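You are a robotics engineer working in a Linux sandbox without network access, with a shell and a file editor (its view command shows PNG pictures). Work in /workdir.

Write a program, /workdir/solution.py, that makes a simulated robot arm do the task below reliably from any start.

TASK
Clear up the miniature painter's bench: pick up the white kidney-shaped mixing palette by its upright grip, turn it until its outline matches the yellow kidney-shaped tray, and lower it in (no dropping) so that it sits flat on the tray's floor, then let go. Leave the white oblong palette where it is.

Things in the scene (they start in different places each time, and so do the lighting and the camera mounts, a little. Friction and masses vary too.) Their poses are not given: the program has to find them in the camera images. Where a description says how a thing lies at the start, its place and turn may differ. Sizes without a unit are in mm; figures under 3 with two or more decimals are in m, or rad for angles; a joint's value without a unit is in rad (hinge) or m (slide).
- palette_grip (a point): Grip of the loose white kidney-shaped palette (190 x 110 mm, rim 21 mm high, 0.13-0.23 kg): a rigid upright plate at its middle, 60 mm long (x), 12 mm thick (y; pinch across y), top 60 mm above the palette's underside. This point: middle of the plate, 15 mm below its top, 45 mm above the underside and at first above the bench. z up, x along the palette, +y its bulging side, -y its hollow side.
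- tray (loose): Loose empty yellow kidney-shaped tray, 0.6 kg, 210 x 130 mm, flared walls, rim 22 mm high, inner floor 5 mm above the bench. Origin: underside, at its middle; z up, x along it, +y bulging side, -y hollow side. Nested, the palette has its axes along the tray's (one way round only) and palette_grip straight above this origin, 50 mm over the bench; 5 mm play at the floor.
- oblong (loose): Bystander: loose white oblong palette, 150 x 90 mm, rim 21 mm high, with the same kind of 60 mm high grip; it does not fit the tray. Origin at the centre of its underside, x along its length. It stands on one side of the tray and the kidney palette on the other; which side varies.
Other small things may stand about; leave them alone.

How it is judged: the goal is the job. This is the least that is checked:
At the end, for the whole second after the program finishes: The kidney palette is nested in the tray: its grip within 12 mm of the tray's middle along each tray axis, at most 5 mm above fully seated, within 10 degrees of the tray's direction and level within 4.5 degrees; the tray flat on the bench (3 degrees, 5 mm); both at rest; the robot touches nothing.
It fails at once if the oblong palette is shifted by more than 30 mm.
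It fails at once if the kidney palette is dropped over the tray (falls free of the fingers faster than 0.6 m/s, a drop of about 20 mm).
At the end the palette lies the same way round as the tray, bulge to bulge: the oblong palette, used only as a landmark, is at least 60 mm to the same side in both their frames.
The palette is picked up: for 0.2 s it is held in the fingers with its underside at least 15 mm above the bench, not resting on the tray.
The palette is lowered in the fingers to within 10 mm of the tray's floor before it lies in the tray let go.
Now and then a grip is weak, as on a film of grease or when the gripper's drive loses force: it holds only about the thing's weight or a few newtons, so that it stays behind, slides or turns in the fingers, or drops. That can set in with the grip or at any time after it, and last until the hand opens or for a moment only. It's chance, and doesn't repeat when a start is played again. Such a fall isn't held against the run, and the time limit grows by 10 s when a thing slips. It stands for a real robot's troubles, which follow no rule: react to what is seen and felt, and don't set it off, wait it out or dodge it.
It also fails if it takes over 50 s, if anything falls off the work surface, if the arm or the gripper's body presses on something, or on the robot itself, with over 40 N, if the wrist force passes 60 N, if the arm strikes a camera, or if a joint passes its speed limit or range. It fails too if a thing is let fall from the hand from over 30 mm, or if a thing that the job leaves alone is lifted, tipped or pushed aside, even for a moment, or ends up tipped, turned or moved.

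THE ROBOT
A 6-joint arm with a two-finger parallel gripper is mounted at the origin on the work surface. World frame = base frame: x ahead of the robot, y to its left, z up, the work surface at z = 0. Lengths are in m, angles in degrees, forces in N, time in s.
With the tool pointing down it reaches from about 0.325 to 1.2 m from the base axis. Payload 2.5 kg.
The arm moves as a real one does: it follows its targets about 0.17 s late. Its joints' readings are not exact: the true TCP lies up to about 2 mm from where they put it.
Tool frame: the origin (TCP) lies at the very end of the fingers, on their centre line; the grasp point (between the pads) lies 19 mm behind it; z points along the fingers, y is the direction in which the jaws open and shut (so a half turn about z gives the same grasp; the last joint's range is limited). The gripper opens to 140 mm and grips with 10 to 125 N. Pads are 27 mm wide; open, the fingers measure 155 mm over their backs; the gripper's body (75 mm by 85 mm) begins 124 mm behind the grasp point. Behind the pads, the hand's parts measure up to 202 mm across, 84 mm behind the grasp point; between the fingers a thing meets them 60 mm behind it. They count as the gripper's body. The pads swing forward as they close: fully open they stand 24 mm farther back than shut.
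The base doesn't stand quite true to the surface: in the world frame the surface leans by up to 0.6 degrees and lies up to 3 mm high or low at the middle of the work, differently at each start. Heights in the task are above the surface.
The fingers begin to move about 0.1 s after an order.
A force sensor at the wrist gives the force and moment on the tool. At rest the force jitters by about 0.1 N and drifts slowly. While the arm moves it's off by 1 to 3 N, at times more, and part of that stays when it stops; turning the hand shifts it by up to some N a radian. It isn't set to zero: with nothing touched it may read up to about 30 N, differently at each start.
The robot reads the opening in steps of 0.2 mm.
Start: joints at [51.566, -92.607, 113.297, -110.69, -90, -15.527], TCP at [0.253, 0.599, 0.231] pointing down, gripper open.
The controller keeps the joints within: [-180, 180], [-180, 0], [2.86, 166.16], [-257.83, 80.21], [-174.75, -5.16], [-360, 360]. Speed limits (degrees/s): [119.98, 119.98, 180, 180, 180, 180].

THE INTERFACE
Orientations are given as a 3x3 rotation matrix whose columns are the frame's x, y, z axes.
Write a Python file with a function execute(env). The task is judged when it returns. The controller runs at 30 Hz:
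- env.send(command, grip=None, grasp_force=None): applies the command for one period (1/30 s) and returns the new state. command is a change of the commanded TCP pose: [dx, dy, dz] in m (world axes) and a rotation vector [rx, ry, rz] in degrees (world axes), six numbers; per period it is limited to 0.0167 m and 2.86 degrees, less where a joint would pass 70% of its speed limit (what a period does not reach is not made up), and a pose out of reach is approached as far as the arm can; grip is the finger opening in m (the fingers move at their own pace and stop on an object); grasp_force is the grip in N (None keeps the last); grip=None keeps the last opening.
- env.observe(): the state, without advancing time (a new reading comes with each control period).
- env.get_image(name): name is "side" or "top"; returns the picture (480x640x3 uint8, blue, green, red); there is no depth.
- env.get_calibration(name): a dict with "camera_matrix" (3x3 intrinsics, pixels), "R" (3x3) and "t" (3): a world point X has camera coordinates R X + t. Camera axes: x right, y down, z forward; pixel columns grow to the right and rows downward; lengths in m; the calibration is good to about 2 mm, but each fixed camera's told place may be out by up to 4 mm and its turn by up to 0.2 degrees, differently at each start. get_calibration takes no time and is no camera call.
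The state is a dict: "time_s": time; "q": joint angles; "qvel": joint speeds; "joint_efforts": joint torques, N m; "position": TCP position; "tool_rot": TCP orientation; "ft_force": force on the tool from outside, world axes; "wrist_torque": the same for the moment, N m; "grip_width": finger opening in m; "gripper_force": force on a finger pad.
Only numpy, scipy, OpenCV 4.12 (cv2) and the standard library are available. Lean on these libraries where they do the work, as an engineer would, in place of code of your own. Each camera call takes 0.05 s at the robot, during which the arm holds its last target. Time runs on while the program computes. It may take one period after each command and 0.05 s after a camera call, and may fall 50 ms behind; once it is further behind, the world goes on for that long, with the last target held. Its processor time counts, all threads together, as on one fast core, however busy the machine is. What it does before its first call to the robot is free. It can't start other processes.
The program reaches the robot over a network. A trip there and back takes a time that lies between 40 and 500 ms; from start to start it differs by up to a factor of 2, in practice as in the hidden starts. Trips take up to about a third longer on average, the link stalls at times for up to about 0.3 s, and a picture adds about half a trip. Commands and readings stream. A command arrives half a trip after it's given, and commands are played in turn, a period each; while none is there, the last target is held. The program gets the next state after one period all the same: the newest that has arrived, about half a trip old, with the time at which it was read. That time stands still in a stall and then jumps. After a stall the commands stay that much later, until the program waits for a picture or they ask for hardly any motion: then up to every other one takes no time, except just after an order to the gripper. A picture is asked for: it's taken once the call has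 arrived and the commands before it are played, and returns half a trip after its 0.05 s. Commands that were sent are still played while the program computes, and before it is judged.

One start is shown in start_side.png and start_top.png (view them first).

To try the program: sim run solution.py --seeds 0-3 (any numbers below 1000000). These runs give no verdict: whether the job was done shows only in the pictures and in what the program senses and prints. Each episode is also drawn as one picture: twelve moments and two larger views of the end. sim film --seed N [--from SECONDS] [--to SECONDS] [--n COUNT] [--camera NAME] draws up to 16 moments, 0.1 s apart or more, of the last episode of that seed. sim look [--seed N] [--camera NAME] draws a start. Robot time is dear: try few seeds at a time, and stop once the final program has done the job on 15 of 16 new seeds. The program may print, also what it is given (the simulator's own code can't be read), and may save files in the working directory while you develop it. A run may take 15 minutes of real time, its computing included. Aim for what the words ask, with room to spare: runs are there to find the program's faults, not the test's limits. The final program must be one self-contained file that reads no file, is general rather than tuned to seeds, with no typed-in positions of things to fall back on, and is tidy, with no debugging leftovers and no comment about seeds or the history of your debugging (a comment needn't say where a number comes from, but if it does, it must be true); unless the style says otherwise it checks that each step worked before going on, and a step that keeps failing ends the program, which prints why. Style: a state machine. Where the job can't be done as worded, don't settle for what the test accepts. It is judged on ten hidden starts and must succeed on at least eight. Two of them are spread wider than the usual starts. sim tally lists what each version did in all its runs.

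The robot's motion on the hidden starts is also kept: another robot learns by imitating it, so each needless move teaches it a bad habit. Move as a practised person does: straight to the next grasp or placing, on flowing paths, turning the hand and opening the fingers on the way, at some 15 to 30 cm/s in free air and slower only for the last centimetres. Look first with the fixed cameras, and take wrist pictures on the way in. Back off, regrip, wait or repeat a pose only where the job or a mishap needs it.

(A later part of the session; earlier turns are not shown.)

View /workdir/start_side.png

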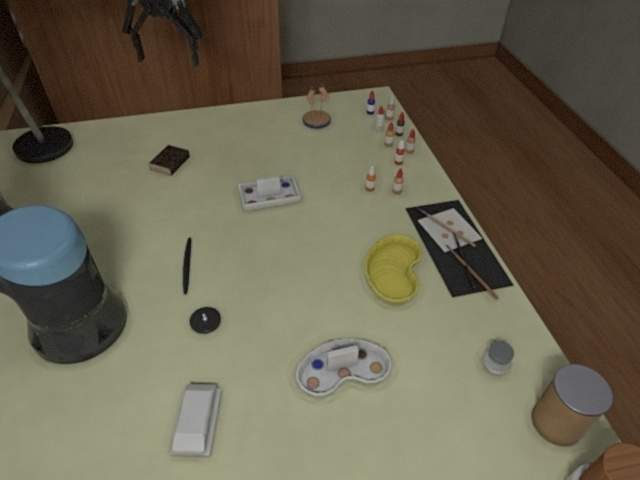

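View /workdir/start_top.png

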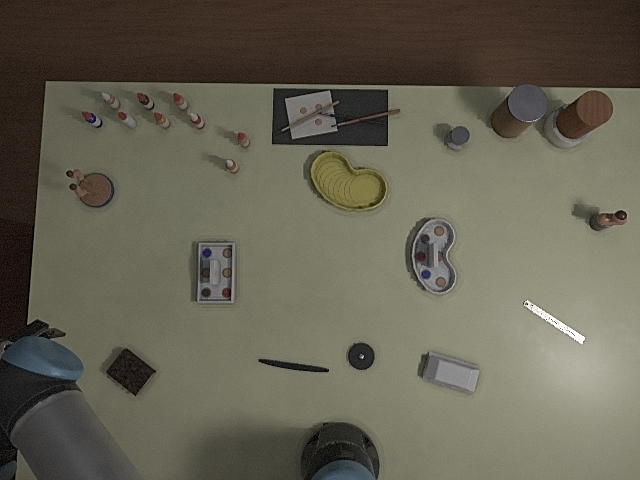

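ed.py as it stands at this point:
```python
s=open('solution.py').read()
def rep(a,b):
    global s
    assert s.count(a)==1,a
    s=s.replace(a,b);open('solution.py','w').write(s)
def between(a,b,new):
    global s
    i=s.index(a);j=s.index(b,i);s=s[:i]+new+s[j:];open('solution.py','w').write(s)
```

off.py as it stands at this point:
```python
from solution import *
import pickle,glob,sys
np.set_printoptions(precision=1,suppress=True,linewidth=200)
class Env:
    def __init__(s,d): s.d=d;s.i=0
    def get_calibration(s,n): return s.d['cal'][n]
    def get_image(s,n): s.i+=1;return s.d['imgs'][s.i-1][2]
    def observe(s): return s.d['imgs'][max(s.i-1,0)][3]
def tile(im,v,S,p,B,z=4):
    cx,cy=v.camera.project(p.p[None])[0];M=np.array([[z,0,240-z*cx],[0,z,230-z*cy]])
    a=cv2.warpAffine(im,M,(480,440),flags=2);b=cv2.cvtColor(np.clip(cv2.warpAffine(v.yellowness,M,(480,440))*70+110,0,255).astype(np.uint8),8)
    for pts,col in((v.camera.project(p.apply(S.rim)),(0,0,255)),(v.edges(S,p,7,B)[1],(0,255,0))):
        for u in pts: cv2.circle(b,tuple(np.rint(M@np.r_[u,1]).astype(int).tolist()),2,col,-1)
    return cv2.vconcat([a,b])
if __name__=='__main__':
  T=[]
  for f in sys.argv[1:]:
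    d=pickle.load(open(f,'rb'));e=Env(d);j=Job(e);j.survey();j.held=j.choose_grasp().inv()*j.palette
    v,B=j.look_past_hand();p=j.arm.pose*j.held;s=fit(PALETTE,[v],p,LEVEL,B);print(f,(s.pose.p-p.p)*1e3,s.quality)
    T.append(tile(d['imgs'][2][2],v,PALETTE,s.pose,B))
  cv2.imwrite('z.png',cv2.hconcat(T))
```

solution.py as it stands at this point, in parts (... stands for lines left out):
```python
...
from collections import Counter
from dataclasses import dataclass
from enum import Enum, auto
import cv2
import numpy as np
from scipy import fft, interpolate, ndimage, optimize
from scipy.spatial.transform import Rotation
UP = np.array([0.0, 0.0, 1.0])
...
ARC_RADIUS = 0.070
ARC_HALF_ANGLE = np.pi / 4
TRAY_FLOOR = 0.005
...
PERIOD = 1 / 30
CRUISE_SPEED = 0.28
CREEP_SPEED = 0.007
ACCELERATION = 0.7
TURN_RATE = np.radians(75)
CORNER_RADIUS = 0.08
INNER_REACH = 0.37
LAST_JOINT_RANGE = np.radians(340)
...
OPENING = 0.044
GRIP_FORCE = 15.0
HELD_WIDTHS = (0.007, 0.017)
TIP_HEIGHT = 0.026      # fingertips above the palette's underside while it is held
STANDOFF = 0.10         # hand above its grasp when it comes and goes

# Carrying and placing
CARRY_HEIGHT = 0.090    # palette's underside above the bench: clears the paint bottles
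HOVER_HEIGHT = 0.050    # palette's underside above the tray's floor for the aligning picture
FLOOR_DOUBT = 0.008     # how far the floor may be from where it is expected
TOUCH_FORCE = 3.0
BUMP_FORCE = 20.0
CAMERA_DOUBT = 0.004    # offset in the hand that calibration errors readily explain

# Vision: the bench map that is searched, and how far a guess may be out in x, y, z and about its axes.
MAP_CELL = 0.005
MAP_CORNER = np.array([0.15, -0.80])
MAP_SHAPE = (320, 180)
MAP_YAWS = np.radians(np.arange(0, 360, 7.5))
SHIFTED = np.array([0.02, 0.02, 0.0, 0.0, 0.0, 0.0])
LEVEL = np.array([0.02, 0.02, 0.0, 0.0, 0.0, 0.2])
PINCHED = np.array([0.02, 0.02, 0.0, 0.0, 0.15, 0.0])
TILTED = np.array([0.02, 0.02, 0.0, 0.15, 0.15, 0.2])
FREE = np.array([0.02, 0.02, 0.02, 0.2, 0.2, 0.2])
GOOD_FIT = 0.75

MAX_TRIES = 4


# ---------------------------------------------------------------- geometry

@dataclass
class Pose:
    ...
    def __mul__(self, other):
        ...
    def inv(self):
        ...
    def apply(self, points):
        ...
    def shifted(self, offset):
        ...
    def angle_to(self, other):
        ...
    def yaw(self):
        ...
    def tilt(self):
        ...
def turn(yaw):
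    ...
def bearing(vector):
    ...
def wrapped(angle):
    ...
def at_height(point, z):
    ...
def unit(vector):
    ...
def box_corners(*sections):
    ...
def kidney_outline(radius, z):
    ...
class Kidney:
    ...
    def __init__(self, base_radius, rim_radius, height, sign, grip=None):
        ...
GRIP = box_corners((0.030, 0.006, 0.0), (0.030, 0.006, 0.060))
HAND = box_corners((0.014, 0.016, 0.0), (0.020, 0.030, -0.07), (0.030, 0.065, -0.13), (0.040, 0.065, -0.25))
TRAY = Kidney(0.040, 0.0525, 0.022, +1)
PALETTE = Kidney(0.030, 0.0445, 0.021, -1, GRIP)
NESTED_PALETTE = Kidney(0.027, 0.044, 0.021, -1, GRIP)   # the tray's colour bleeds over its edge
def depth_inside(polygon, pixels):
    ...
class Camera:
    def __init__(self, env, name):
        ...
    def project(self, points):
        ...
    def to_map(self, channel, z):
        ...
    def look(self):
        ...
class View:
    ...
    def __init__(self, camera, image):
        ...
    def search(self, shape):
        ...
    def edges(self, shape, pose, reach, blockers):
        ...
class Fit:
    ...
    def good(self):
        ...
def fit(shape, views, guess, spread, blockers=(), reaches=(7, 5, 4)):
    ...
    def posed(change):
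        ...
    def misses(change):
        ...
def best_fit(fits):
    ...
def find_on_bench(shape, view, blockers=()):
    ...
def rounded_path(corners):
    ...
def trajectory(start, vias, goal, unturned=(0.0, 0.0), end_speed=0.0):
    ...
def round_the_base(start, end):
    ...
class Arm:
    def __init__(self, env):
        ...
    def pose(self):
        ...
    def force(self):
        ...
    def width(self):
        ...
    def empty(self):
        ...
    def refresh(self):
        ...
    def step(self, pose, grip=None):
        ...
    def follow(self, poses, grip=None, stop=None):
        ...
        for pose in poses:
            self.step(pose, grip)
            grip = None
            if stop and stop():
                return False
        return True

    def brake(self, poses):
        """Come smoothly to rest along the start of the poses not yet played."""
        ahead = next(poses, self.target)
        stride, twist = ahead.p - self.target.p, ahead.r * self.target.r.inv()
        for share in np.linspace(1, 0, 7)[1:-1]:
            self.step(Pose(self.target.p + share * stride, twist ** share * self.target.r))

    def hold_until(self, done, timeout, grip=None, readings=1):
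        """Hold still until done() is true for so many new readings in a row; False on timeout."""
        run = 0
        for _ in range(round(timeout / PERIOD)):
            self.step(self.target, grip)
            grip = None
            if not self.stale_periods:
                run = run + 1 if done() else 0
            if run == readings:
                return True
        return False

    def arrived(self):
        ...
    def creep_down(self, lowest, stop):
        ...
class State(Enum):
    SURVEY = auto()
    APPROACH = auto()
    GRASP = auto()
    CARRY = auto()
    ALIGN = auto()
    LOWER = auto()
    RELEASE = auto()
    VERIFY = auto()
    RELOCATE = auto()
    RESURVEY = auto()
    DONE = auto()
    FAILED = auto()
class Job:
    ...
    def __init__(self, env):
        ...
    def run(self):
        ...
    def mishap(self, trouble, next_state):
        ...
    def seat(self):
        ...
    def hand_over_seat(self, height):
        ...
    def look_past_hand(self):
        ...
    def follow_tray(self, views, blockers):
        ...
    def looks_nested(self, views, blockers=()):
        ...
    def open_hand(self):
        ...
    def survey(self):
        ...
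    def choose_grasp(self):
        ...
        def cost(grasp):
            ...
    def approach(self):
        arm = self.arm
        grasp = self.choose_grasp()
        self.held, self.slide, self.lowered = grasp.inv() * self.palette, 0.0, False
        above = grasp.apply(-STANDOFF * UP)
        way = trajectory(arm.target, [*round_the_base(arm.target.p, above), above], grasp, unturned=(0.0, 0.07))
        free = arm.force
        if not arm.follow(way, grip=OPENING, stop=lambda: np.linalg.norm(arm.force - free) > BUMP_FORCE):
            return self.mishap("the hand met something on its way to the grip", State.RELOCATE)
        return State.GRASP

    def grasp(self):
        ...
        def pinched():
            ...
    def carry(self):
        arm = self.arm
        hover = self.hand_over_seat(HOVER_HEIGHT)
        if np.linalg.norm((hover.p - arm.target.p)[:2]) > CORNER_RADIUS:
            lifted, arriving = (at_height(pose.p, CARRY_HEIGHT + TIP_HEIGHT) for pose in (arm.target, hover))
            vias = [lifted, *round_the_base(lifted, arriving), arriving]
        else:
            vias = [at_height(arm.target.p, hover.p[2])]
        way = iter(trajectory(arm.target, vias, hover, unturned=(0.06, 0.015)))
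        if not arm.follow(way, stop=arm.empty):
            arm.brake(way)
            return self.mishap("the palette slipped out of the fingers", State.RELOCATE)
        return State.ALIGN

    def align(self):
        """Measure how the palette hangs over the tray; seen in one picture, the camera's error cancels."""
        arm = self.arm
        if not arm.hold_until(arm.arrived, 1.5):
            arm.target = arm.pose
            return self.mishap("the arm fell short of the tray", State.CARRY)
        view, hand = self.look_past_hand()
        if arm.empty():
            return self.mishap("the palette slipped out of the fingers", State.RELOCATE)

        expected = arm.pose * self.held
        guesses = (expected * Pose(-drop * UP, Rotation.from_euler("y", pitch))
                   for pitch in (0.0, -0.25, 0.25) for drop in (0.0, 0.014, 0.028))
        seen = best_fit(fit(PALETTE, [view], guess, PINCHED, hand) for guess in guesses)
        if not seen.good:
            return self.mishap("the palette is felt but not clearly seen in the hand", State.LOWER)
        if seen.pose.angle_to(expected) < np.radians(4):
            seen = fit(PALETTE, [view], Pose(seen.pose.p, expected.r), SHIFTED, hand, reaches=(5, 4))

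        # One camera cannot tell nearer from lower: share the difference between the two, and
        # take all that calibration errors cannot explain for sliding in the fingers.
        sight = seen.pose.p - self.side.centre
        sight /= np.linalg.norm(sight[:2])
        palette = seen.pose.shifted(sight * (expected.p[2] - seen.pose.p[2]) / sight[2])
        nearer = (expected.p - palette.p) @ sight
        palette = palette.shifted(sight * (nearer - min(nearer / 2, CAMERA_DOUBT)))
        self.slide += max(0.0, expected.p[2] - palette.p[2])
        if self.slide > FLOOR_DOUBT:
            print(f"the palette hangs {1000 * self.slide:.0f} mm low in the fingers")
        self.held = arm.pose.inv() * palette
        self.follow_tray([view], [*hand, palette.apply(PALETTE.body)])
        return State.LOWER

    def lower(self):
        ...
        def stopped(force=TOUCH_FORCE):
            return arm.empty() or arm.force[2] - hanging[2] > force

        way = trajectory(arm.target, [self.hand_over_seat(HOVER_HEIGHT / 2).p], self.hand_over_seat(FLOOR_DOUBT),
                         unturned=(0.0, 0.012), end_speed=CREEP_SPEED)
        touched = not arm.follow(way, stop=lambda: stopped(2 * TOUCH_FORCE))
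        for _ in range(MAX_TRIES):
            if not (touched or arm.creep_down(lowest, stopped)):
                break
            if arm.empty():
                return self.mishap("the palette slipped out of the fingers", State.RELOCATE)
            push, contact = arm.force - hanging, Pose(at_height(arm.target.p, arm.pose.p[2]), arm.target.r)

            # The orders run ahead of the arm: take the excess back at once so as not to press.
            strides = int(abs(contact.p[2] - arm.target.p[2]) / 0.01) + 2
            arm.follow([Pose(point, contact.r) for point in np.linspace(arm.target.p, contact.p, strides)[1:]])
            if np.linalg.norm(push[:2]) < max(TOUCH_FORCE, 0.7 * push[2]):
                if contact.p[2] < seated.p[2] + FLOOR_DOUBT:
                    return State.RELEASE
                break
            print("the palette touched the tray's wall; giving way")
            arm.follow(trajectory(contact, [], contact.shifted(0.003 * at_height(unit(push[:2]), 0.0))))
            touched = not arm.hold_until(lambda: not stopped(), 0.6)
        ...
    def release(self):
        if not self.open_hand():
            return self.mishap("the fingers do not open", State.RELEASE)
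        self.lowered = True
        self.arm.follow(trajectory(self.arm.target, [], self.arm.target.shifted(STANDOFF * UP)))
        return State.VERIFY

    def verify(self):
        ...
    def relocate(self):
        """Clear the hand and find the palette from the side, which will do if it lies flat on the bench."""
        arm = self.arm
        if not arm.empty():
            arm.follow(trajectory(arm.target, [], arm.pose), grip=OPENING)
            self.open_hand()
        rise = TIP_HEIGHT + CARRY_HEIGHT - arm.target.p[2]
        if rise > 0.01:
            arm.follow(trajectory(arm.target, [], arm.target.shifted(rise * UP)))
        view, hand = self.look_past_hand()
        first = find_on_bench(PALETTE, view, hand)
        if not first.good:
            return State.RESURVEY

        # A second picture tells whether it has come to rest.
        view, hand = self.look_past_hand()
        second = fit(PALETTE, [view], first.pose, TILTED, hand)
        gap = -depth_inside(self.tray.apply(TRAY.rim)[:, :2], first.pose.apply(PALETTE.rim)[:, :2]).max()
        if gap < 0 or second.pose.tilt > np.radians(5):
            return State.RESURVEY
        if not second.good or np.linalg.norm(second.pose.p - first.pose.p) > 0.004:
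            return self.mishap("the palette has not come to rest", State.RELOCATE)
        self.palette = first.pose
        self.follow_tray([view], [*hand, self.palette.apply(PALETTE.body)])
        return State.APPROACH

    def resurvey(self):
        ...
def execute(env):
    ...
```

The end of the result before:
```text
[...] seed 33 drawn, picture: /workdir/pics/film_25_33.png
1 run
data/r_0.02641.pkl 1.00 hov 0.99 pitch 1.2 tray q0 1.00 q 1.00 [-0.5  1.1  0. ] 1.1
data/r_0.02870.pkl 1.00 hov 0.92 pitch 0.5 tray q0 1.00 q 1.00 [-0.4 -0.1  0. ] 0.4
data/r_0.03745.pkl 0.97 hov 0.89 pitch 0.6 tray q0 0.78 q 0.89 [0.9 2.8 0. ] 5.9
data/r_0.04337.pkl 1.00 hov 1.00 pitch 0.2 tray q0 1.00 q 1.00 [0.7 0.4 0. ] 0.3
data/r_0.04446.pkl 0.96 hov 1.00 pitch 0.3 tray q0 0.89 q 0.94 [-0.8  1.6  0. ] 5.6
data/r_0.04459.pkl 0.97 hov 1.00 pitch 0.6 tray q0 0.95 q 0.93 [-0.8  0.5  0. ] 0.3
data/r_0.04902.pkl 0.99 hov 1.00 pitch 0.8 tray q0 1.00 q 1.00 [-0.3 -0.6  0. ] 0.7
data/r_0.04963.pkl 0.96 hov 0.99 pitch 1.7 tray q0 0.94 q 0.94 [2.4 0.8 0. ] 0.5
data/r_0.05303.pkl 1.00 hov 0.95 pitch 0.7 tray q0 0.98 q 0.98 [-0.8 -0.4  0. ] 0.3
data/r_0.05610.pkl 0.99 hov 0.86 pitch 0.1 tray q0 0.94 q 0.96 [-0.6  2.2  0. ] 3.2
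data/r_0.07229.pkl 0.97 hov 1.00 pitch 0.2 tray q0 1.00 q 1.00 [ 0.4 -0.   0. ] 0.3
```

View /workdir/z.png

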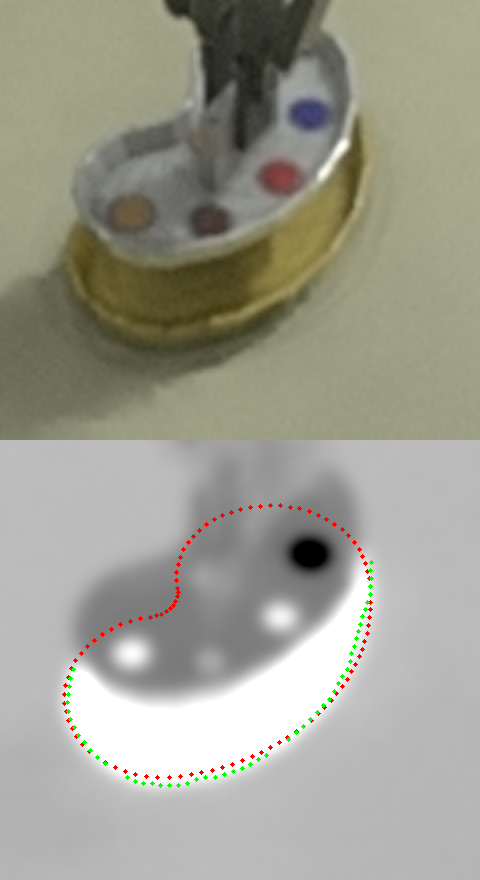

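```bash
cd /workdir; cat > fault.py <<'E'

def FAULT(s,c,grip,gf):
    j=s.job
    if s.fired is None and s.tag=='carry' and np.linalg.norm((j.arm.target.p-j.tray.p)[:2])<DIST: s.fired=len(s.log);return c,.03,gf
    if s.fired is not None and len(s.log)==s.fired+HOLD: return c,0.,gf
    return c,grip,gf
E
r(){ (cat solution.py dbg.py fault.py; echo "DIST=$1;HOLD=$2") > f.py; sim run f.py --seeds $3-$3; }; r 9 13 6; r .27 6 5; r .09 6 4; r .02 6 28
```

```text
seed 6: ran (14.72 s, 0.06 s of it while the program computed)
  peaks (forces smoothed over 0.04 s; joint_speed as a share of its limit): {'wrist_N': 28.91, 'joint_speed': 0.57}
  printed:
    4.6 s: the palette slipped out of the fingers -> RELOCATE
    palette against its seat: 1.1, -0.2 mm, turned -0.9 deg, tilted 0.3 deg, fit 1.00
    Done: the palette is nested in the tray.
    survey 0.0 pal [530.6 335.6   0. ] -80 tilt 0.0 tray [547.9  77.4   0. ] -15 | approach 2.9 | grasp 3.5 | carry 4.6 | relocate 5.2 pal [532.2 339.    0. ] -81 tilt 0.0 tray [547.9  77.4   0. ] -15 | approach 6.7 | grasp 7.1 | carry 9.2 | align 9.6 corr [3.4 0.6 1.4] [-0. -0.  0.] tray [0. 0. 0.] | lower 11.6 dz 1.3 F [-2.  -0.2  9.4] | release 13.0 | verify 13.3 data/r_0.02870.pkl
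seed 6 drawn, picture: /workdir/pics/film_26_6.png
1 run
seed 5: ran (19.14 s, 0.07 s of it while the program computed)
  peaks (forces smoothed over 0.04 s; joint_speed as a share of its limit): {'wrist_N': 13.75, 'joint_speed': 0.49}
  printed:
    4.2 s: the palette slipped out of the fingers -> RELOCATE
    8.8 s: the palette slipped out of the fingers -> RELOCATE
    palette against its seat: 0.3, -0.7 mm, turned -0.3 deg, tilted 0.9 deg, fit 1.00
    Done: the palette is nested in the tray.
    survey 0.0 pal [502.2 371.3   0. ] 141 tilt 0.0 tray [657.4 -91.3   0. ] -25 | approach 2.8 | grasp 3.3 | carry 4.2 | relocate 4.7 pal [501.1 378.8   0. ] 141 tilt 0.0 tray [657.4 -91.3   0. ] -25 | approach 5.9 | grasp 6.4 | carry 8.8 | relocate 9.3 pal [544.3 159.9   0. ] 53 tilt 0.0 tray [657.4 -91.3   0. ] -25 | approach 10.9 | grasp 11.4 | carry 13.5 | align 14.0 corr [-3.7  2.7  0.7] [-0.  0.  0.] tray [0. 0. 0.] | lower 16.1 dz -0.4 F [-0.7 -0.2  4.5] | release 17.5 | verify 17.8 data/r_0.04459.pkl
seed 5 drawn, picture: /workdir/pics/film_27_5.png
1 run
seed 4: ran (21.25 s, 0.13 s of it while the program computed)
  peaks (forces smoothed over 0.04 s; joint_speed as a share of its limit): {'wrist_N': 23.28, 'joint_speed': 0.34}
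  printed:
    7.4 s: the palette slipped out of the fingers -> RELOCATE
    palette against its seat: 0.7, -0.0 mm, turned -0.4 deg, tilted 0.3 deg, fit 1.00
    Done: the palette is nested in the tray.
    survey 0.0 pal [ 527.6 -206.5    0. ] -78 tilt 0.0 tray [552.6   8.2   0. ] 22 | approach 4.6 | grasp 5.2 | carry 7.4 | relocate 8.3 pal [ 527.6 -206.5    0. ] -78 tilt 0.0 tray [552.6   8.2   0. ] 22 | resurvey 10.5 pal [549.4 -91.   14.4] 2 tilt 16.4 tray [552.6   8.2   0. ] 22 | approach 13.9 | grasp 14.4 | carry 15.9 | align 16.4 corr [0.4 0.4 0.6] [-0.  0. -0.] tray [0. 0. 0.] | lower 18.3 dz 1.6 F [-0.5 -0.1  6.4] | release 19.6 | verify 19.9 data/r_0.04902.pkl
seed 4 drawn, picture: /workdir/pics/film_28_4.png
1 run
seed 28: ran (19.81 s, 0.13 s of it while the program computed)
  peaks (forces smoothed over 0.04 s; joint_speed as a share of its limit): {'wrist_N': 18.64, 'joint_speed': 0.35}
  printed:
    7.3 s: the palette slipped out of the fingers -> RELOCATE
    palette against its seat: -0.7, 1.8 mm, turned 0.4 deg, tilted 1.0 deg, fit 1.00
    Done: the palette is nested in the tray.
    survey 0.0 pal [ 454.  -195.9    0. ] -130 tilt 0.0 tray [577.8 -47.7   0. ] -49 | approach 4.4 | grasp 4.9 | carry 6.9 | align 7.3 corr [0. 0. 0.] [0. 0. 0.] tray [0. 0. 0.] | relocate 8.3 pal [ 454.  -195.9    0. ] -130 tilt 0.0 tray [577.8 -47.7   0. ] -49 | resurvey 10.4 pal [577.6 -47.2   6.7] -52 tilt 0.7 tray [577.8 -47.7   0. ] -49 | approach 13.4 | grasp 13.8 | carry 14.5 | align 14.9 corr [-0.7 -1.2 -1.6] [-0.  0.  0.] tray [0. 0. 0.] | lower 16.8 dz 0.9 F [-1.1 -0.5  7.9] | release 18.2 | verify 18.5 data/r_0.05303.pkl
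seed 28 drawn, picture: /workdir/pics/film_29_28.png
1 run
```

```bash
cd /workdir; python3 - <<'E'
import pickle,numpy as np
np.set_printoptions(precision=1,suppress=True,linewidth=200)
d=pickle.load(open('data/r_0.04459.pkl','rb'));f0=d['log'][0][2]['ft_force']
for t,c,s in d['log']:
    if 3.0<s['time_s']<4.5 or 15.6<s['time_s']<16.7: print(t,'%.2f'%s['time_s'],c[:3]*1e3,s['position']*1e3,s['ft_force']-f0,'%.1f %.1f'%(s['grip_width']*1e3,s['gripper_force']))
E
```

View /workdir/pics/film_28_4.png

```text
grasp 3.02 [0. 0. 0.] [502.1 371.2  31.6] [-0.1 -1.1 -0.3] 44.0 0.0
grasp 3.05 [0. 0. 0.] [502.1 371.2  30. ] [-0.5 -1.  -0.9] 44.0 0.0
grasp 3.08 [0. 0. 0.] [502.1 371.2  28.7] [-0.8 -0.8 -0.7] 44.0 0.0
grasp 3.12 [0. 0. 0.] [502.1 371.2  27.8] [-0.7 -1.1 -0.4] 41.7 0.0
grasp 3.14 [0. 0. 0.] [502.1 371.2  27.3] [-0.7 -1.3 -0.3] 36.2 0.0
grasp 3.17 [0. 0. 0.] [502.1 371.2  26.9] [-0.4 -1.3  0. ] 27.9 0.0
grasp 3.22 [0. 0. 0.] [502.1 371.2  26.5] [-0.2 -1.   0. ] 17.4 0.0
grasp 3.25 [0. 0. 0.] [502.2 371.3  26.4] [2.6 2.5 7.5] 11.4 14.6
grasp 3.28 [0. 0. 0.] [502.5 371.3  26.5] [-1.9 -1.3  6.1] 11.4 15.3
grasp 3.32 [0. 0. 0.] [502.5 371.4  26.5] [-1.8 -1.7  6.7] 11.4 15.3
carry 3.34 [ 0.  -0.   0.4] [502.6 371.4  26.5] [-2.1 -1.6  7. ] 11.4 15.4
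carry 3.37 [0.  0.  1.2] [502.6 371.4  26.5] [-2.1 -1.5  7.4] 11.4 15.4
carry 3.42 [0.  0.  1.9] [502.6 371.4  26.5] [-0.4 -0.7  1.6] 11.4 15.0
carry 3.43 [0.  0.  2.7] [502.6 371.4  26.4] [-0.4 -0.8  1.3] 11.4 15.0
carry 3.48 [0.  0.  3.5] [502.5 371.3  26.3] [-0.4 -0.6  1.5] 11.4 15.1
carry 3.51 [ 0.  -0.   4.2] [502.5 371.3  26.2] [-0.2 -0.5  1.4] 11.4 15.1
carry 3.55 [0. 0. 5.] [502.5 371.4  26.2] [-0.1 -0.7  1.3] 11.4 15.0
carry 3.58 [0.  0.  5.8] [502.5 371.3  26.2] [ 0.1 -0.6  0.7] 11.7 11.7
carry 3.61 [ 0.  -0.   6.5] [502.4 371.3  26.3] [-0.4 -0.6 -1. ] 11.7 10.5
carry 3.64 [0.  0.  7.2] [502.1 371.2  26.5] [-0.5 -0.7 -1.8] 11.7 10.2
carry 3.67 [ 0.  -0.   6.8] [502.1 371.2  27.2] [-0.4 -0.3 -2.1] 11.7 10.0
carry 3.68 [ 0.1 -0.4  6. ] [502.1 371.2  27.4] [-0.2 -0.4 -1.8] 11.7 10.0
carry 3.68 [ 0.4 -1.   5.4] [502.1 371.2  27.4] [-0.2 -0.4 -1.8] 11.7 10.0
carry 3.78 [ 0.6 -1.7  4.9] [502.  371.1  33.3] [ 0.1 -0.9 -2.1] 11.7 8.6
carry 3.82 [ 0.8 -2.3  4.5] [501.9 371.1  36.6] [-0.3 -1.  -2.6] 11.7 7.9
carry 3.85 [ 1.  -3.   4.1] [502.  371.1  40.6] [-0.1 -1.5 -2.8] 11.7 7.1
carry 3.88 [ 1.2 -3.7  3.8] [502.  371.1  45.3] [ 0.2 -1.  -2.5] 11.7 6.4
carry 3.90 [ 1.5 -4.4  3.5] [502.  371.2  47.9] [-0.3 -0.3 -2.7] 11.7 6.0
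carry 3.94 [ 1.8 -5.3  3.1] [502.1 371.2  55. ] [-1.3 -1.  -0.7] 11.4 8.4
carry 3.98 [ 2.1 -6.3  2.8] [502.3 371.1  60.9] [ 0.4 -0.6 -1. ] 11.0 9.3
carry 4.01 [ 2.4 -7.2  2.3] [502.5 370.8  66.7] [ 0.6 -0.1 -0.1] 1.8 0.0
carry 4.04 [ 2.  -6.   1.4] [502.9 370.2  72.5] [ 0.5 -1.3  1.6] 0.2 0.0
carry 4.08 [ 1.6 -4.8  1.1] [503.3 369.1  77.9] [0.5 0.2 1.1] 0.0 0.0
carry 4.12 [ 1.2 -3.6  0.8] [504.  367.   84.2] [-1.3  0.9  0.4] 0.0 0.0
carry 4.13 [ 0.8 -2.4  0.6] [504.4 365.9  86.6] [-1.6  1.  -0.1] 0.0 0.0
carry 4.17 [ 0.4 -1.2  0.3] [505.3 363.3  91. ] [-1.1 -0.   0.7] 0.0 0.0
lower 15.61 [ 0.   0.  -0.2] [660.9 -93.9  33.4] [ 0.9 -0.6 -2.2] 11.4 15.1
lower 15.67 [ 0.   0.  -0.2] [660.9 -93.9  33.1] [ 1.1 -0.9 -2.2] 11.4 15.1
lower 15.70 [ 0.   0.  -0.2] [660.9 -93.9  32.9] [ 1.1 -0.8 -2.4] 11.4 15.1
lower 15.73 [ 0.   0.  -0.2] [661.  -94.   32.7] [ 1.1 -0.6 -2.3] 11.4 15.1
lower 15.77 [ 0.   0.  -0.2] [661.  -93.9  32.5] [ 1.  -0.7 -2.2] 11.4 15.1
lower 15.79 [ 0.   0.  -0.2] [660.9 -94.   32.3] [ 1.1 -0.7 -2.3] 11.4 15.1
lower 15.83 [ 0.   0.  -0.2] [660.9 -93.9  31.9] [ 1.3 -0.8 -2. ] 11.4 15.1
lower 15.86 [ 0.   0.  -0.2] [660.9 -93.9  31.8] [ 1.3 -0.8 -2.2] 11.4 15.1
lower 15.90 [ 0.   0.  -0.2] [660.9 -93.9  31.5] [ 0.8 -0.8 -2.2] 11.4 15.1
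lower 15.92 [ 0.   0.  -0.2] [660.9 -93.9  31.4] [ 0.7 -0.6 -2.1] 11.4 15.1
lower 15.95 [ 0.   0.  -0.2] [660.9 -93.9  31.1] [ 0.8 -0.5 -2.2] 11.4 15.1
lower 16.00 [ 0.   0.  -0.2] [660.9 -94.   30.8] [ 1.  -0.8 -2. ] 11.4 15.1
lower 16.03 [ 0.   0.  -0.2] [660.9 -93.9  30.6] [ 1.  -0.5 -2.1] 11.4 15.1
lower 16.07 [ 0.   0.  -0.2] [660.9 -93.9  30.4] [ 0.9 -0.7 -2.1] 11.4 15.1
lower 16.10 [ 0.   0.  -0.2] [660.9 -93.9  30.1] [ 1.1 -0.7 -1.8] 11.4 15.1
lower 16.13 [ 0.   0.  -0.2] [661.  -93.9  29.9] [ 0.9 -0.8  1.5] 11.4 15.5
lower 16.15 [0.  0.  2.1] [661.  -94.   29.9] [ 0.4 -0.9  2.6] 11.4 15.5
release 16.19 [0. 0. 0.] [661.1 -94.   29.7] [-0.3 -1.   5.1] 11.4 15.6
release 16.23 [0. 0. 0.] [661.3 -94.1  29.6] [-0.2 -1.1  6.5] 11.4 15.6
release 16.27 [0. 0. 0.] [661.4 -94.2  29.5] [ 0.3 -1.4  7.6] 11.4 15.7
release 16.28 [0. 0. 0.] [661.5 -94.2  29.4] [-0.4 -1.5  9.2] 11.4 15.8
release 16.32 [0. 0. 0.] [661.6 -94.3  29.3] [-1.9 -1.1 13.6] 11.4 16.7
release 16.35 [0. 0. 0.] [661.7 -94.3  29.2] [-2.2 -1.  15.2] 11.4 17.2
release 16.40 [0. 0. 0.] [661.8 -94.3  29.4] [0.6 0.  8.7] 11.4 15.9
release 16.42 [0. 0. 0.] [661.7 -94.2  29.5] [ 1.1 -0.2  6.5] 11.4 15.5
release 16.44 [0. 0. 0.] [661.6 -94.2  29.5] [2.2 0.8 0.4] 12.4 0.5
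release 16.49 [0. 0. 0.] [661.3 -94.1  29.5] [ 1.1 -0.5 -0. ] 23.4 0.0
release 16.53 [0. 0. 0.] [661.2 -94.   29.6] [ 1.1 -0.7 -0. ] 33.9 0.0
release 16.56 [0. 0. 0.] [661.2 -94.   29.7] [ 1.3 -0.8 -0.1] 40.1 0.0
release 16.60 [0.  0.  0.4] [661.1 -94.   29.7] [ 1.3 -0.7 -0.1] 43.7 0.0
release 16.62 [0.  0.  1.1] [661.1 -94.   29.8] [ 1.2 -0.6  0. ] 44.0 0.0
release 16.66 [0.  0.  1.8] [661.1 -94.   29.8] [ 1.1 -0.7  0.1] 44.0 0.0
release 16.68 [ 0.  -0.   2.6] [661.1 -94.   29.8] [ 1.2 -0.7  0. ] 44.0 0.0
```

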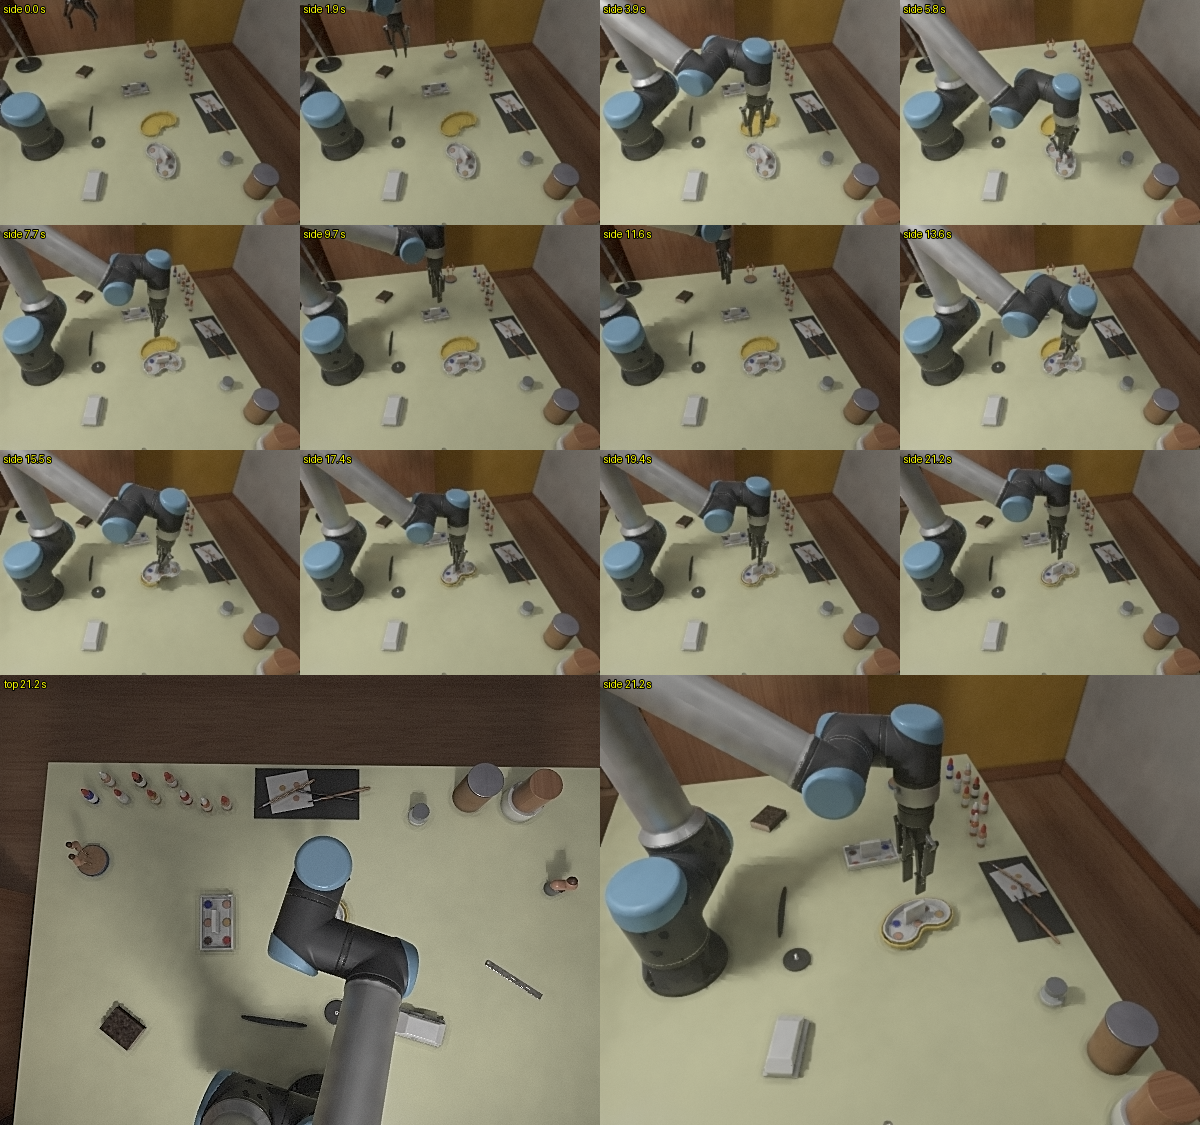

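```bash
cd /workdir; python3 - <<'E'
from ed import *
rep("HOVER_HEIGHT = 0.050    # palette's underside above the tray's floor for the aligning picture",
"HOVER_HEIGHT = 0.032    # above the tray's floor: from here a sliding palette lands still in the fingers")
rep('''    def hold_until(''','''    def take_back(self):
        """The orders run ahead of the arm: return them at once to its height, so as not to press."""
        start, end = self.target.p, at_height(self.target.p, self.pose.p[2])
        points = np.linspace(start, end, int(np.linalg.norm(end - start) / 0.01) + 2)
        self.follow([Pose(point, self.target.r) for point in points[1:]])

    def hold_until(''')
between('''            if arm.empty():
                return self.mishap("the palette slipped out of the fingers", State.RELOCATE)
            push, contact''','''            touched = not arm.hold''','''            push = arm.force - hanging
            arm.take_back()
            if arm.empty():
                return self.slipped()
            if np.linalg.norm(push[:2]) < max(TOUCH_FORCE, 0.7 * push[2]):
                if arm.target.p[2] < seated.p[2] + FLOOR_DOUBT:
                    return State.RELEASE
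                break
            print("the palette touched the tray's wall; giving way")
            arm.shift(0.003 * at_height(unit(push[:2]), 0.0))
''')
import ed
ed.s=ed.s.replace('self.mishap("the palette slipped out of the fingers", State.RELOCATE)','self.slipped()')
rep('''    @property
    def seat(''','''    def slipped(self):
        return self.mishap("the palette slipped out of the fingers", State.RELOCATE)

    @property
    def seat(''')
rep('''    def brake(''','''    def shift(self, offset):
        self.follow(trajectory(self.target, [], self.target.shifted(offset)))

    def brake(''')
rep("self.arm.follow(trajectory(self.arm.target, [], self.arm.target.shifted(STANDOFF * UP)))","self.arm.shift(STANDOFF * UP)")
rep("arm.follow(trajectory(arm.target, [], arm.target.shifted(rise * UP)))","arm.shift(rise * UP)")
rep("            arm.follow(trajectory(arm.target, [], arm.pose), grip=OPENING)\n","")
rep('''BUMP_FORCE):
''','''BUMP_FORCE):
            arm.take_back()
''')
rep("[:2]) > CORNER_RADIUS:","[:2]) > 0.02 or hover.angle_to(arm.target) > 0.2:")
rep("vias = [at_height(arm.target.p, hover.p[2])]","vias = []")
rep("unturned=(0.06, 0.015)","unturned=(0.06, 0.025) if vias else (0.0, 0.0)")
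E
cat > fault2.py <<'E'

_cg,_ap,_al=Job.choose_grasp,Job.approach,Job.align
def cg(s):
    g=_cg(s)
    if hasattr(s,'nom'): return g
    s.nom=g.inv()*s.palette;s.first=True
    return g*Pose(np.array([0,0,-HI]),Rotation.from_euler('y',PI))
def ap(s):
    r=_ap(s)
    if s.first: s.held=s.nom;s.first=False
    return r
def al(s):
    r=_al(s)
    if not hasattr(s,'o'): s.o=1;s.held=s.held.shifted(np.array(OFF))
    return r
Job.choose_grasp,Job.approach,Job.align=cg,ap,al
E
r(){ (cat solution.py dbg.py fault2.py; echo "HI=$1;PI=$2;OFF=$3") > f.py; sim run f.py --seeds $4-$4; }; r .018 0 [0,0,0] 8; r .006 .2 [0,0,0] 11; r 0 0 [.012,0,0] 16; r 0 0 [0,0,0] 3
```

```text
seed 8: ran (11.07 s, 0.07 s of it while the program computed)
  peaks (forces smoothed over 0.04 s; joint_speed as a share of its limit): {'wrist_N': 20.17, 'joint_speed': 0.53}
  printed:
    the palette hangs 19 mm low in the fingers
    palette against its seat: 1.0, 0.5 mm, turned -0.5 deg, tilted 0.1 deg, fit 1.00
    Done: the palette is nested in the tray.
    survey 0.0 pal [499.1 326.1   0. ] -27 tilt 0.0 tray [571.4 -36.3   0. ] -119 | approach 2.8 | grasp 3.4 | carry 5.9 | align 6.4 corr [ -2.6  -3.4 -18.7] [-0. -0.  0.] tray [0. 0. 0.] | lower 8.2 dz -0.1 F [-2.7  0.8  9.7] | release 9.5 | verify 9.7 data/r_0.01211.pkl
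seed 8 drawn, picture: /workdir/pics/film_30_8.png
1 run
seed 11: ran (18.23 s, 0.1 s of it while the program computed)
  peaks (forces smoothed over 0.04 s; joint_speed as a share of its limit): {'wrist_N': 28.97, 'joint_speed': 0.45}
  printed:
    3.7 s: the palette slipped out of the fingers -> RELOCATE
    7.2 s: the palette slipped out of the fingers -> RELOCATE
    palette against its seat: -0.8, -0.3 mm, turned -1.3 deg, tilted 1.7 deg, fit 0.98
    Done: the palette is nested in the tray.
    survey 0.0 pal [348.9 399.4   0. ] 104 tilt 0.0 tray [580.1 -90.    0. ] 154 | approach 2.5 | grasp 3.0 | carry 3.7 | relocate 4.6 pal [345.1 398.2   0. ] 105 tilt 0.0 tray [580.1 -90.    0. ] 154 | approach 5.8 | grasp 6.3 | carry 7.2 | relocate 7.8 pal [341.  397.3   0. ] 105 tilt 0.0 tray [580.1 -90.    0. ] 154 | approach 9.0 | grasp 9.5 | carry 12.6 | align 13.1 corr [-5.1  0.1 -2.2] [-0.  0.  0.] tray [0. 0. 0.] | lower 15.0 dz 1.0 F [-2.3  0.2  8.2] | release 16.4 | verify 16.8 data/r_0.05998.pkl
seed 11 drawn, picture: /workdir/pics/film_31_11.png
1 run
seed 16: ran (12.35 s, 0.08 s of it while the program computed)
  peaks (forces smoothed over 0.04 s; joint_speed as a share of its limit): {'wrist_N': 7.11, 'joint_speed': 0.43}
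  printed:
    palette against its seat: -7.1, -0.1 mm, turned -0.2 deg, tilted 0.8 deg, fit 0.99
    palette against its seat: -7.3, -0.2 mm, turned 1.3 deg, tilted 0.2 deg, fit 1.00
    Done: the palette is nested in the tray.
    survey 0.0 pal [ 482.9 -328.     0. ] 103 tilt 0.0 tray [ 579.5 -113.6    0. ] 63 | approach 5.0 | grasp 5.5 | carry 7.5 | align 8.2 corr [ 3.8 10.9 -0.4] [-0. -0. -0.] tray [0. 0. 0.] | lower 9.4 dz 8.8 F [0.1 0.6 0.2] | release 10.7 | verify 11.0 data/r_0.06540.pkl
seed 16 drawn, picture: /workdir/pics/film_32_16.png
1 run
seed 3: ran (12.79 s, 0.11 s of it while the program computed)
  peaks (forces smoothed over 0.04 s; joint_speed as a share of its limit): {'wrist_N': 22.33, 'joint_speed': 0.36}
  printed:
    palette against its seat: 0.2, 0.9 mm, turned -0.8 deg, tilted 1.0 deg, fit 1.00
    Done: the palette is nested in the tray.
    survey 0.0 pal [ 400.3 -304.9    0. ] -83 tilt 0.0 tray [557.9  16.6   0. ] -90 | approach 4.9 | grasp 5.4 | carry 7.8 | align 8.2 corr [-1.4 -0.  -0.5] [-0.  0.  0.] tray [0. 0. 0.] | lower 9.8 dz 2.5 F [-1.8  0.1  9.1] | release 11.1 | verify 11.4 data/r_0.04963.pkl
seed 3 drawn, picture: /workdir/pics/film_33_3.png
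1 run
```

```bash
cd /workdir; python3 - <<'E'
from off import *
for f,W in(('0.05998',[(2.9,3.6),(6.2,7.1),(9.5,10.1)]),('0.06540',[(8.7,9.9)])):
  d=pickle.load(open('data/r_%s.pkl'%f,'rb'));f0=d['log'][0][2]['ft_force']
  for t,c,s in d['log'][::2 if '598' in f or '599' in f else 1]:
    if any(a<s['time_s']<b for a,b in W): print(t,'%.2f'%s['time_s'],s['position']*1e3,s['ft_force']-f0,'%.1f %.1f'%(s['grip_width']*1e3,s['gripper_force']))
e=Env(d);j=Job(e);j.survey();j.held=j.choose_grasp().inv()*j.palette;T=[]
for i in(2,3,4):
    v,B=j.look_past_hand();p=j.arm.pose*j.held if i==2 else j.seat;s=fit(PALETTE,[v],p,SHIFTED,B);print((s.pose.p-p.p)*1e3,s.quality,j.arm.pose.p*1e3);T.append(tile(d['imgs'][i][2],v,PALETTE,s.pose,B))
print(j.side.centre*1e3-Camera(e,'side').centre*1e3,j.top.centre*1e3-Camera(e,'top').centre*1e3)
cv2.imwrite('z.png',cv2.hconcat(T))
E
sim tally
```

View /workdir/z.png

```text
grasp 2.92 [348.9 399.2  32.6] [ 0.6 -0.4  0.9] 19.7 1.4
grasp 2.99 [349.1 399.4  32.4] [-0.8 -1.1  6.5] 11.2 19.0
carry 3.05 [349.2 399.5  32.4] [-0.9 -1.2  7.2] 11.2 19.1
carry 3.12 [349.3 399.6  32.4] [-1.  -1.4  7.6] 11.2 19.1
carry 3.19 [349.3 399.6  32.4] [-1.1 -1.4  7.9] 11.2 19.2
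carry 3.25 [349.3 399.6  32.4] [-1.2 -1.4  7.8] 11.2 19.2
carry 3.32 [349.3 399.6  32.4] [0.8 0.5 2.5] 11.2 18.7
carry 3.39 [348.9 399.3  33. ] [ 0.3 -0.2 -2.6] 11.2 18.0
carry 3.46 [348.7 399.2  35.6] [ 0.8 -0.4 -1.9] 11.2 16.9
carry 3.50 [348.6 399.2  38.5] [ 0.5 -0.5 -1.8] 11.2 15.8
carry 3.58 [348.7 399.2  47.7] [ 0.2 -0.6 -1.7] 11.0 14.5
grasp 6.23 [345.  398.   26.7] [ 0.4 -0.1 -0.1] 19.7 0.1
grasp 6.28 [345.1 398.1  26.5] [ 3.  -0.   5.8] 11.2 18.5
carry 6.38 [345.4 398.3  26.5] [-1.8 -1.2  9. ] 11.2 18.9
carry 6.42 [345.4 398.4  26.4] [-1.5 -1.   9.1] 11.2 19.0
carry 6.51 [345.4 398.3  26.3] [0.9 0.5 2. ] 11.2 18.3
carry 6.57 [345.3 398.3  26.2] [1.  0.4 2.3] 11.2 18.4
carry 6.62 [345.3 398.2  26.3] [ 0.6  0.5 -1.1] 11.4 16.3
carry 6.67 [345.  398.   26.6] [ 0.4  0.1 -2.1] 11.4 13.6
carry 6.78 [344.8 397.9  30.7] [ 0.9  0.3 -2.3] 11.4 12.3
carry 6.84 [344.7 397.9  36.7] [ 0.3  0.2 -2.2] 11.4 10.6
carry 6.91 [344.8 398.   45.5] [ 1.3 -1.2 -1. ] 11.4 8.7
carry 6.97 [345.  398.   55.3] [ 2.  -0.6 -1.2] 10.5 8.4
carry 7.03 [345.5 397.7  67.2] [0.5 0.6 0.5] 0.2 0.0
carry 7.07 [345.9 397.1  72.9] [-0.1  0.8  0.4] 0.0 0.0
grasp 9.52 [341.3 397.4  26.5] [-1.4 -1.   8.8] 11.2 18.6
carry 9.59 [341.4 397.5  26.5] [-1.7 -1.1  9.7] 11.2 18.7
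carry 9.67 [341.4 397.5  26.4] [-1.7 -1.2  9.9] 11.2 18.7
carry 9.73 [341.5 397.5  26.5] [-1.8 -1.1 10.1] 11.2 18.7
carry 9.80 [341.5 397.5  26.5] [-1.4 -0.8  9. ] 11.2 18.7
carry 9.87 [341.3 397.4  26.7] [ 0.6  0.3 -1.6] 11.2 17.5
carry 9.93 [340.8 397.1  27.8] [-0.1 -0.4 -2.4] 11.2 17.5
carry 9.99 [340.6 397.   31.3] [ 0.7  0.1 -3.1] 11.2 17.5
carry 10.07 [340.6 397.   38.6] [ 0.8 -0.3 -2.2] 11.2 17.5
lower 8.72 [ 576.7 -121.3   50.9] [-0.1 -0.3 -2.3] 11.4 15.9
lower 8.77 [ 576.4 -122.4   48.6] [-0.  -0.8 -2.1] 11.4 15.9
lower 8.81 [ 576.1 -123.1   46.4] [ 0.2 -0.6 -1.9] 11.4 15.9
lower 8.82 [ 576.  -123.3   45.5] [ 0.3 -0.7 -1.8] 11.4 16.0
lower 8.82 [ 576.  -123.3   45.5] [ 0.3 -0.7 -1.8] 11.4 16.0
lower 8.82 [ 576.  -123.3   45.5] [ 0.3 -0.7 -1.8] 11.4 16.0
lower 8.82 [ 576.  -123.3   45.5] [ 0.3 -0.7 -1.8] 11.4 16.0
lower 8.82 [ 576.  -123.3   45.5] [ 0.3 -0.7 -1.8] 11.4 16.0
lower 9.00 [ 575.9 -124.3   40.2] [0.9 2.3 2.1] 11.4 16.5
lower 9.03 [ 575.9 -124.4   39.8] [0.8 2.2 2.3] 11.4 16.5
release 9.42 [ 575.6 -124.4   39.4] [-0.   0.2 -1.7] 11.4 16.0
release 9.45 [ 575.6 -124.5   39.6] [-0.1  0.  -1.5] 11.4 16.0
release 9.47 [ 575.6 -124.4   39.7] [ 0.  -0.1 -1.7] 11.4 16.0
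release 9.51 [ 575.7 -124.4   39.9] [-0.1 -0.1 -1.6] 11.4 16.0
release 9.54 [ 575.6 -124.4   39.9] [-0.1  0.1 -1.8] 11.4 16.0
release 9.58 [ 575.6 -124.4   40. ] [-0.2 -0.  -1.7] 11.4 16.0
release 9.61 [ 575.6 -124.5   40. ] [-0.2 -0.  -1.8] 11.4 16.0
release 9.63 [ 575.6 -124.4   40.1] [-0.3  0.  -0.2] 13.7 0.0
release 9.67 [ 575.7 -124.5   40.1] [-0.3 -0.1  0. ] 21.5 0.0
release 9.70 [ 575.7 -124.5   40.2] [-0.4 -0.1  0.2] 29.8 0.0
release 9.75 [ 575.7 -124.5   40.2] [-0.2 -0.   0.1] 41.9 0.0
release 9.78 [ 575.7 -124.5   40.2] [-0.2 -0.   0.1] 43.5 0.0
release 9.81 [ 575.7 -124.5   40.2] [-0.2 -0.1  0.1] 44.0 0.0
release 9.84 [ 575.8 -124.5   40.2] [-0.2 -0.1  0.1] 44.0 0.0
release 9.86 [ 575.8 -124.5   40.3] [-0.2 -0.   0. ] 44.0 0.0
release 9.88 [ 575.7 -124.5   40.2] [-0.2 -0.   0.1] 44.0 0.0
[-1.8 -0.   0. ] 1.0 [ 579.4 -113.5   62.9]
[-2.6 -5.3  0. ] 1.0 [ 575.6 -124.4   38.9]
[-2.5 -6.   0. ] 1.0 [ 575.9 -124.6  138.2]
[-3.5  0.3  0. ] [ 1.7 -0.1  0. ]
versions 1-2: 10 runs
version 3, e1.py: 2 runs, on seeds 1,9; peak wrist force 43 N, highest fall 0 mm, largest shift of a thing to be left alone 0 mm
version 4, d.py: 4 runs, on seeds 0-3; peak wrist force 41 N, highest fall 1 mm, largest shift of a thing to be left alone 0 mm
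version 5, d.py: 6 runs, on seeds 2-7; peak wrist force 39 N, highest fall 0 mm, largest shift of a thing to be left alone 0 mm
version 6, d.py: 3 runs, on seeds 28-29,33; peak wrist force 27 N, highest fall 0 mm, largest shift of a thing to be left alone 0 mm
version 7, f.py: 1 runs, on seeds 6; peak wrist force 29 N, highest fall 0 mm, largest shift of a thing to be left alone 0 mm
version 8, f.py: 1 runs, on seeds 5; peak wrist force 14 N, highest fall 56 mm, largest shift of a thing to be left alone 0 mm
version 9, f.py: 1 runs, on seeds 4; peak wrist force 23 N, highest fall 40 mm, largest shift of a thing to be left alone 0 mm
version 10, f.py: 1 runs, on seeds 28; peak wrist force 19 N, highest fall 48 mm, largest shift of a thing to be left alone 0 mm
version 11, f.py: 1 runs, on seeds 8; peak wrist force 20 N, highest fall 0 mm, largest shift of a thing to be left alone 0 mm
version 12, f.py: 1 runs, on seeds 11; peak wrist force 29 N, highest fall 0 mm, largest shift of a thing to be left alone 0 mm
version 13, f.py: 1 runs, on seeds 16; peak wrist force 7 N, highest fall 1 mm, largest shift of a thing to be left alone 0 mm
version 14, f.py: 1 runs, on seeds 3; peak wrist force 22 N, highest fall 0 mm, largest shift of a thing to be left alone 0 mm
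The program as it stands hasn't run.
```

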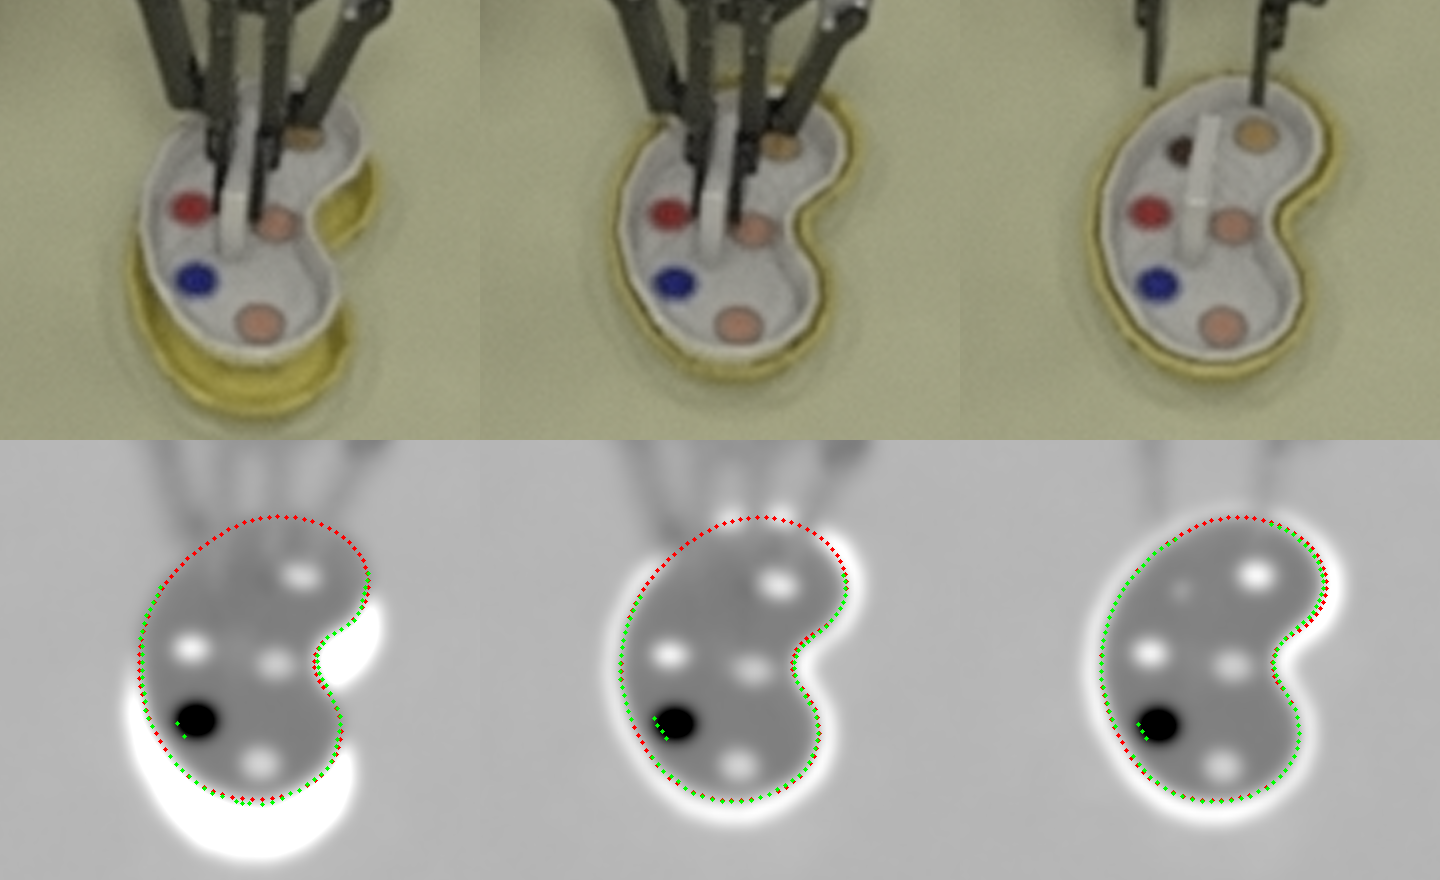

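```bash
cd /workdir; python3 - <<'E'
from ed import *
rep("max(TOUCH_FORCE, 0.7 * push[2])","max(WALL_FORCE, 0.55 * push[2])")
rep("BUMP_FORCE = 20.0","WALL_FORCE = 2.2        # sideways push that tells the tray's wall from its floor\nBUMP_FORCE = 20.0")
rep("MAX_TRIES = 4","MAX_TRIES = 6")
E
r(){ (cat solution.py dbg.py fault2.py; echo "HI=$1;PI=$2;OFF=$3") > f.py; sim run f.py --seeds $4-$4; };  r .006 .2 [0,0,0] 11; r 0 0 [.013,0,0] 16
```

```text
seed 11: ran (11.3 s, 0.08 s of it while the program computed)
  peaks (forces smoothed over 0.04 s; joint_speed as a share of its limit): {'wrist_N': 24.97, 'joint_speed': 0.45}
  printed:
    palette against its seat: 0.5, -2.0 mm, turned -0.2 deg, tilted 1.7 deg, fit 0.97
    Done: the palette is nested in the tray.
    survey 0.0 pal [348.9 399.4   0. ] 104 tilt 0.0 tray [580.1 -90.    0. ] 154 | approach 2.5 | grasp 3.0 | carry 6.1 | align 6.8 corr [ 0.5 -4.5 -5.3] [  0.  -11.9  -0. ] tray [0. 0. 0.] | lower 8.2 dz 3.9 F [-1.5 -0.1  7.2] | release 9.6 | verify 9.9 data/r_0.05998.pkl
seed 11 drawn, picture: /workdir/pics/film_34_11.png
1 run
seed 16: ran (28.03 s, 0.14 s of it while the program computed)
  peaks (forces smoothed over 0.04 s; joint_speed as a share of its limit): {'wrist_N': 21.53, 'joint_speed': 0.43}
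  printed:
    6.4 s: the palette slipped out of the fingers -> RELOCATE
    the palette touched the tray's wall; giving way
    palette against its seat: -9.2, 0.6 mm, turned 0.3 deg, tilted 0.2 deg, fit 0.98
    16.2 s: the palette does not look nested -> RESURVEY
    palette against its seat: -9.6, 0.4 mm, turned 0.1 deg, tilted 0.2 deg, fit 0.99
    palette against its seat: -0.5, -0.4 mm, turned -0.2 deg, tilted 0.6 deg, fit 1.00
    Done: the palette is nested in the tray.
    survey 0.0 pal [ 482.9 -328.     0. ] 103 tilt 0.0 tray [ 579.5 -113.6    0. ] 63 | approach 5.0 | grasp 5.5 | carry 6.4 | relocate 7.0 pal [ 480.7 -326.7    0. ] 103 tilt 0.0 tray [ 579.5 -113.6    0. ] 63 | approach 8.3 | grasp 9.0 | carry 11.0 | align 11.5 corr [ 3.7 10.9 -1.7] [-0. -0. -0.] tray [0. 0. 0.] | lower 14.5 dz 0.6 F [-0.3  1.8  5.2] | release 15.9 | verify 16.2 | resurvey 18.4 pal [ 574.4 -121.8    5.4] 62 tilt 1.6 tray [ 579.5 -113.6    0. ] 63 | approach 21.4 | grasp 21.9 | carry 22.4 | align 22.9 corr [-1.7 -1.3 -2.3] [-0. -0. -0.] tray [0. 0. 0.] | lower 25.0 dz -1.2 F [-1.1 -0.2  7.7] | release 26.3 | verify 26.6 data/r_0.06540.pkl
seed 16 drawn, picture: /workdir/pics/film_35_16.png
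1 run
```

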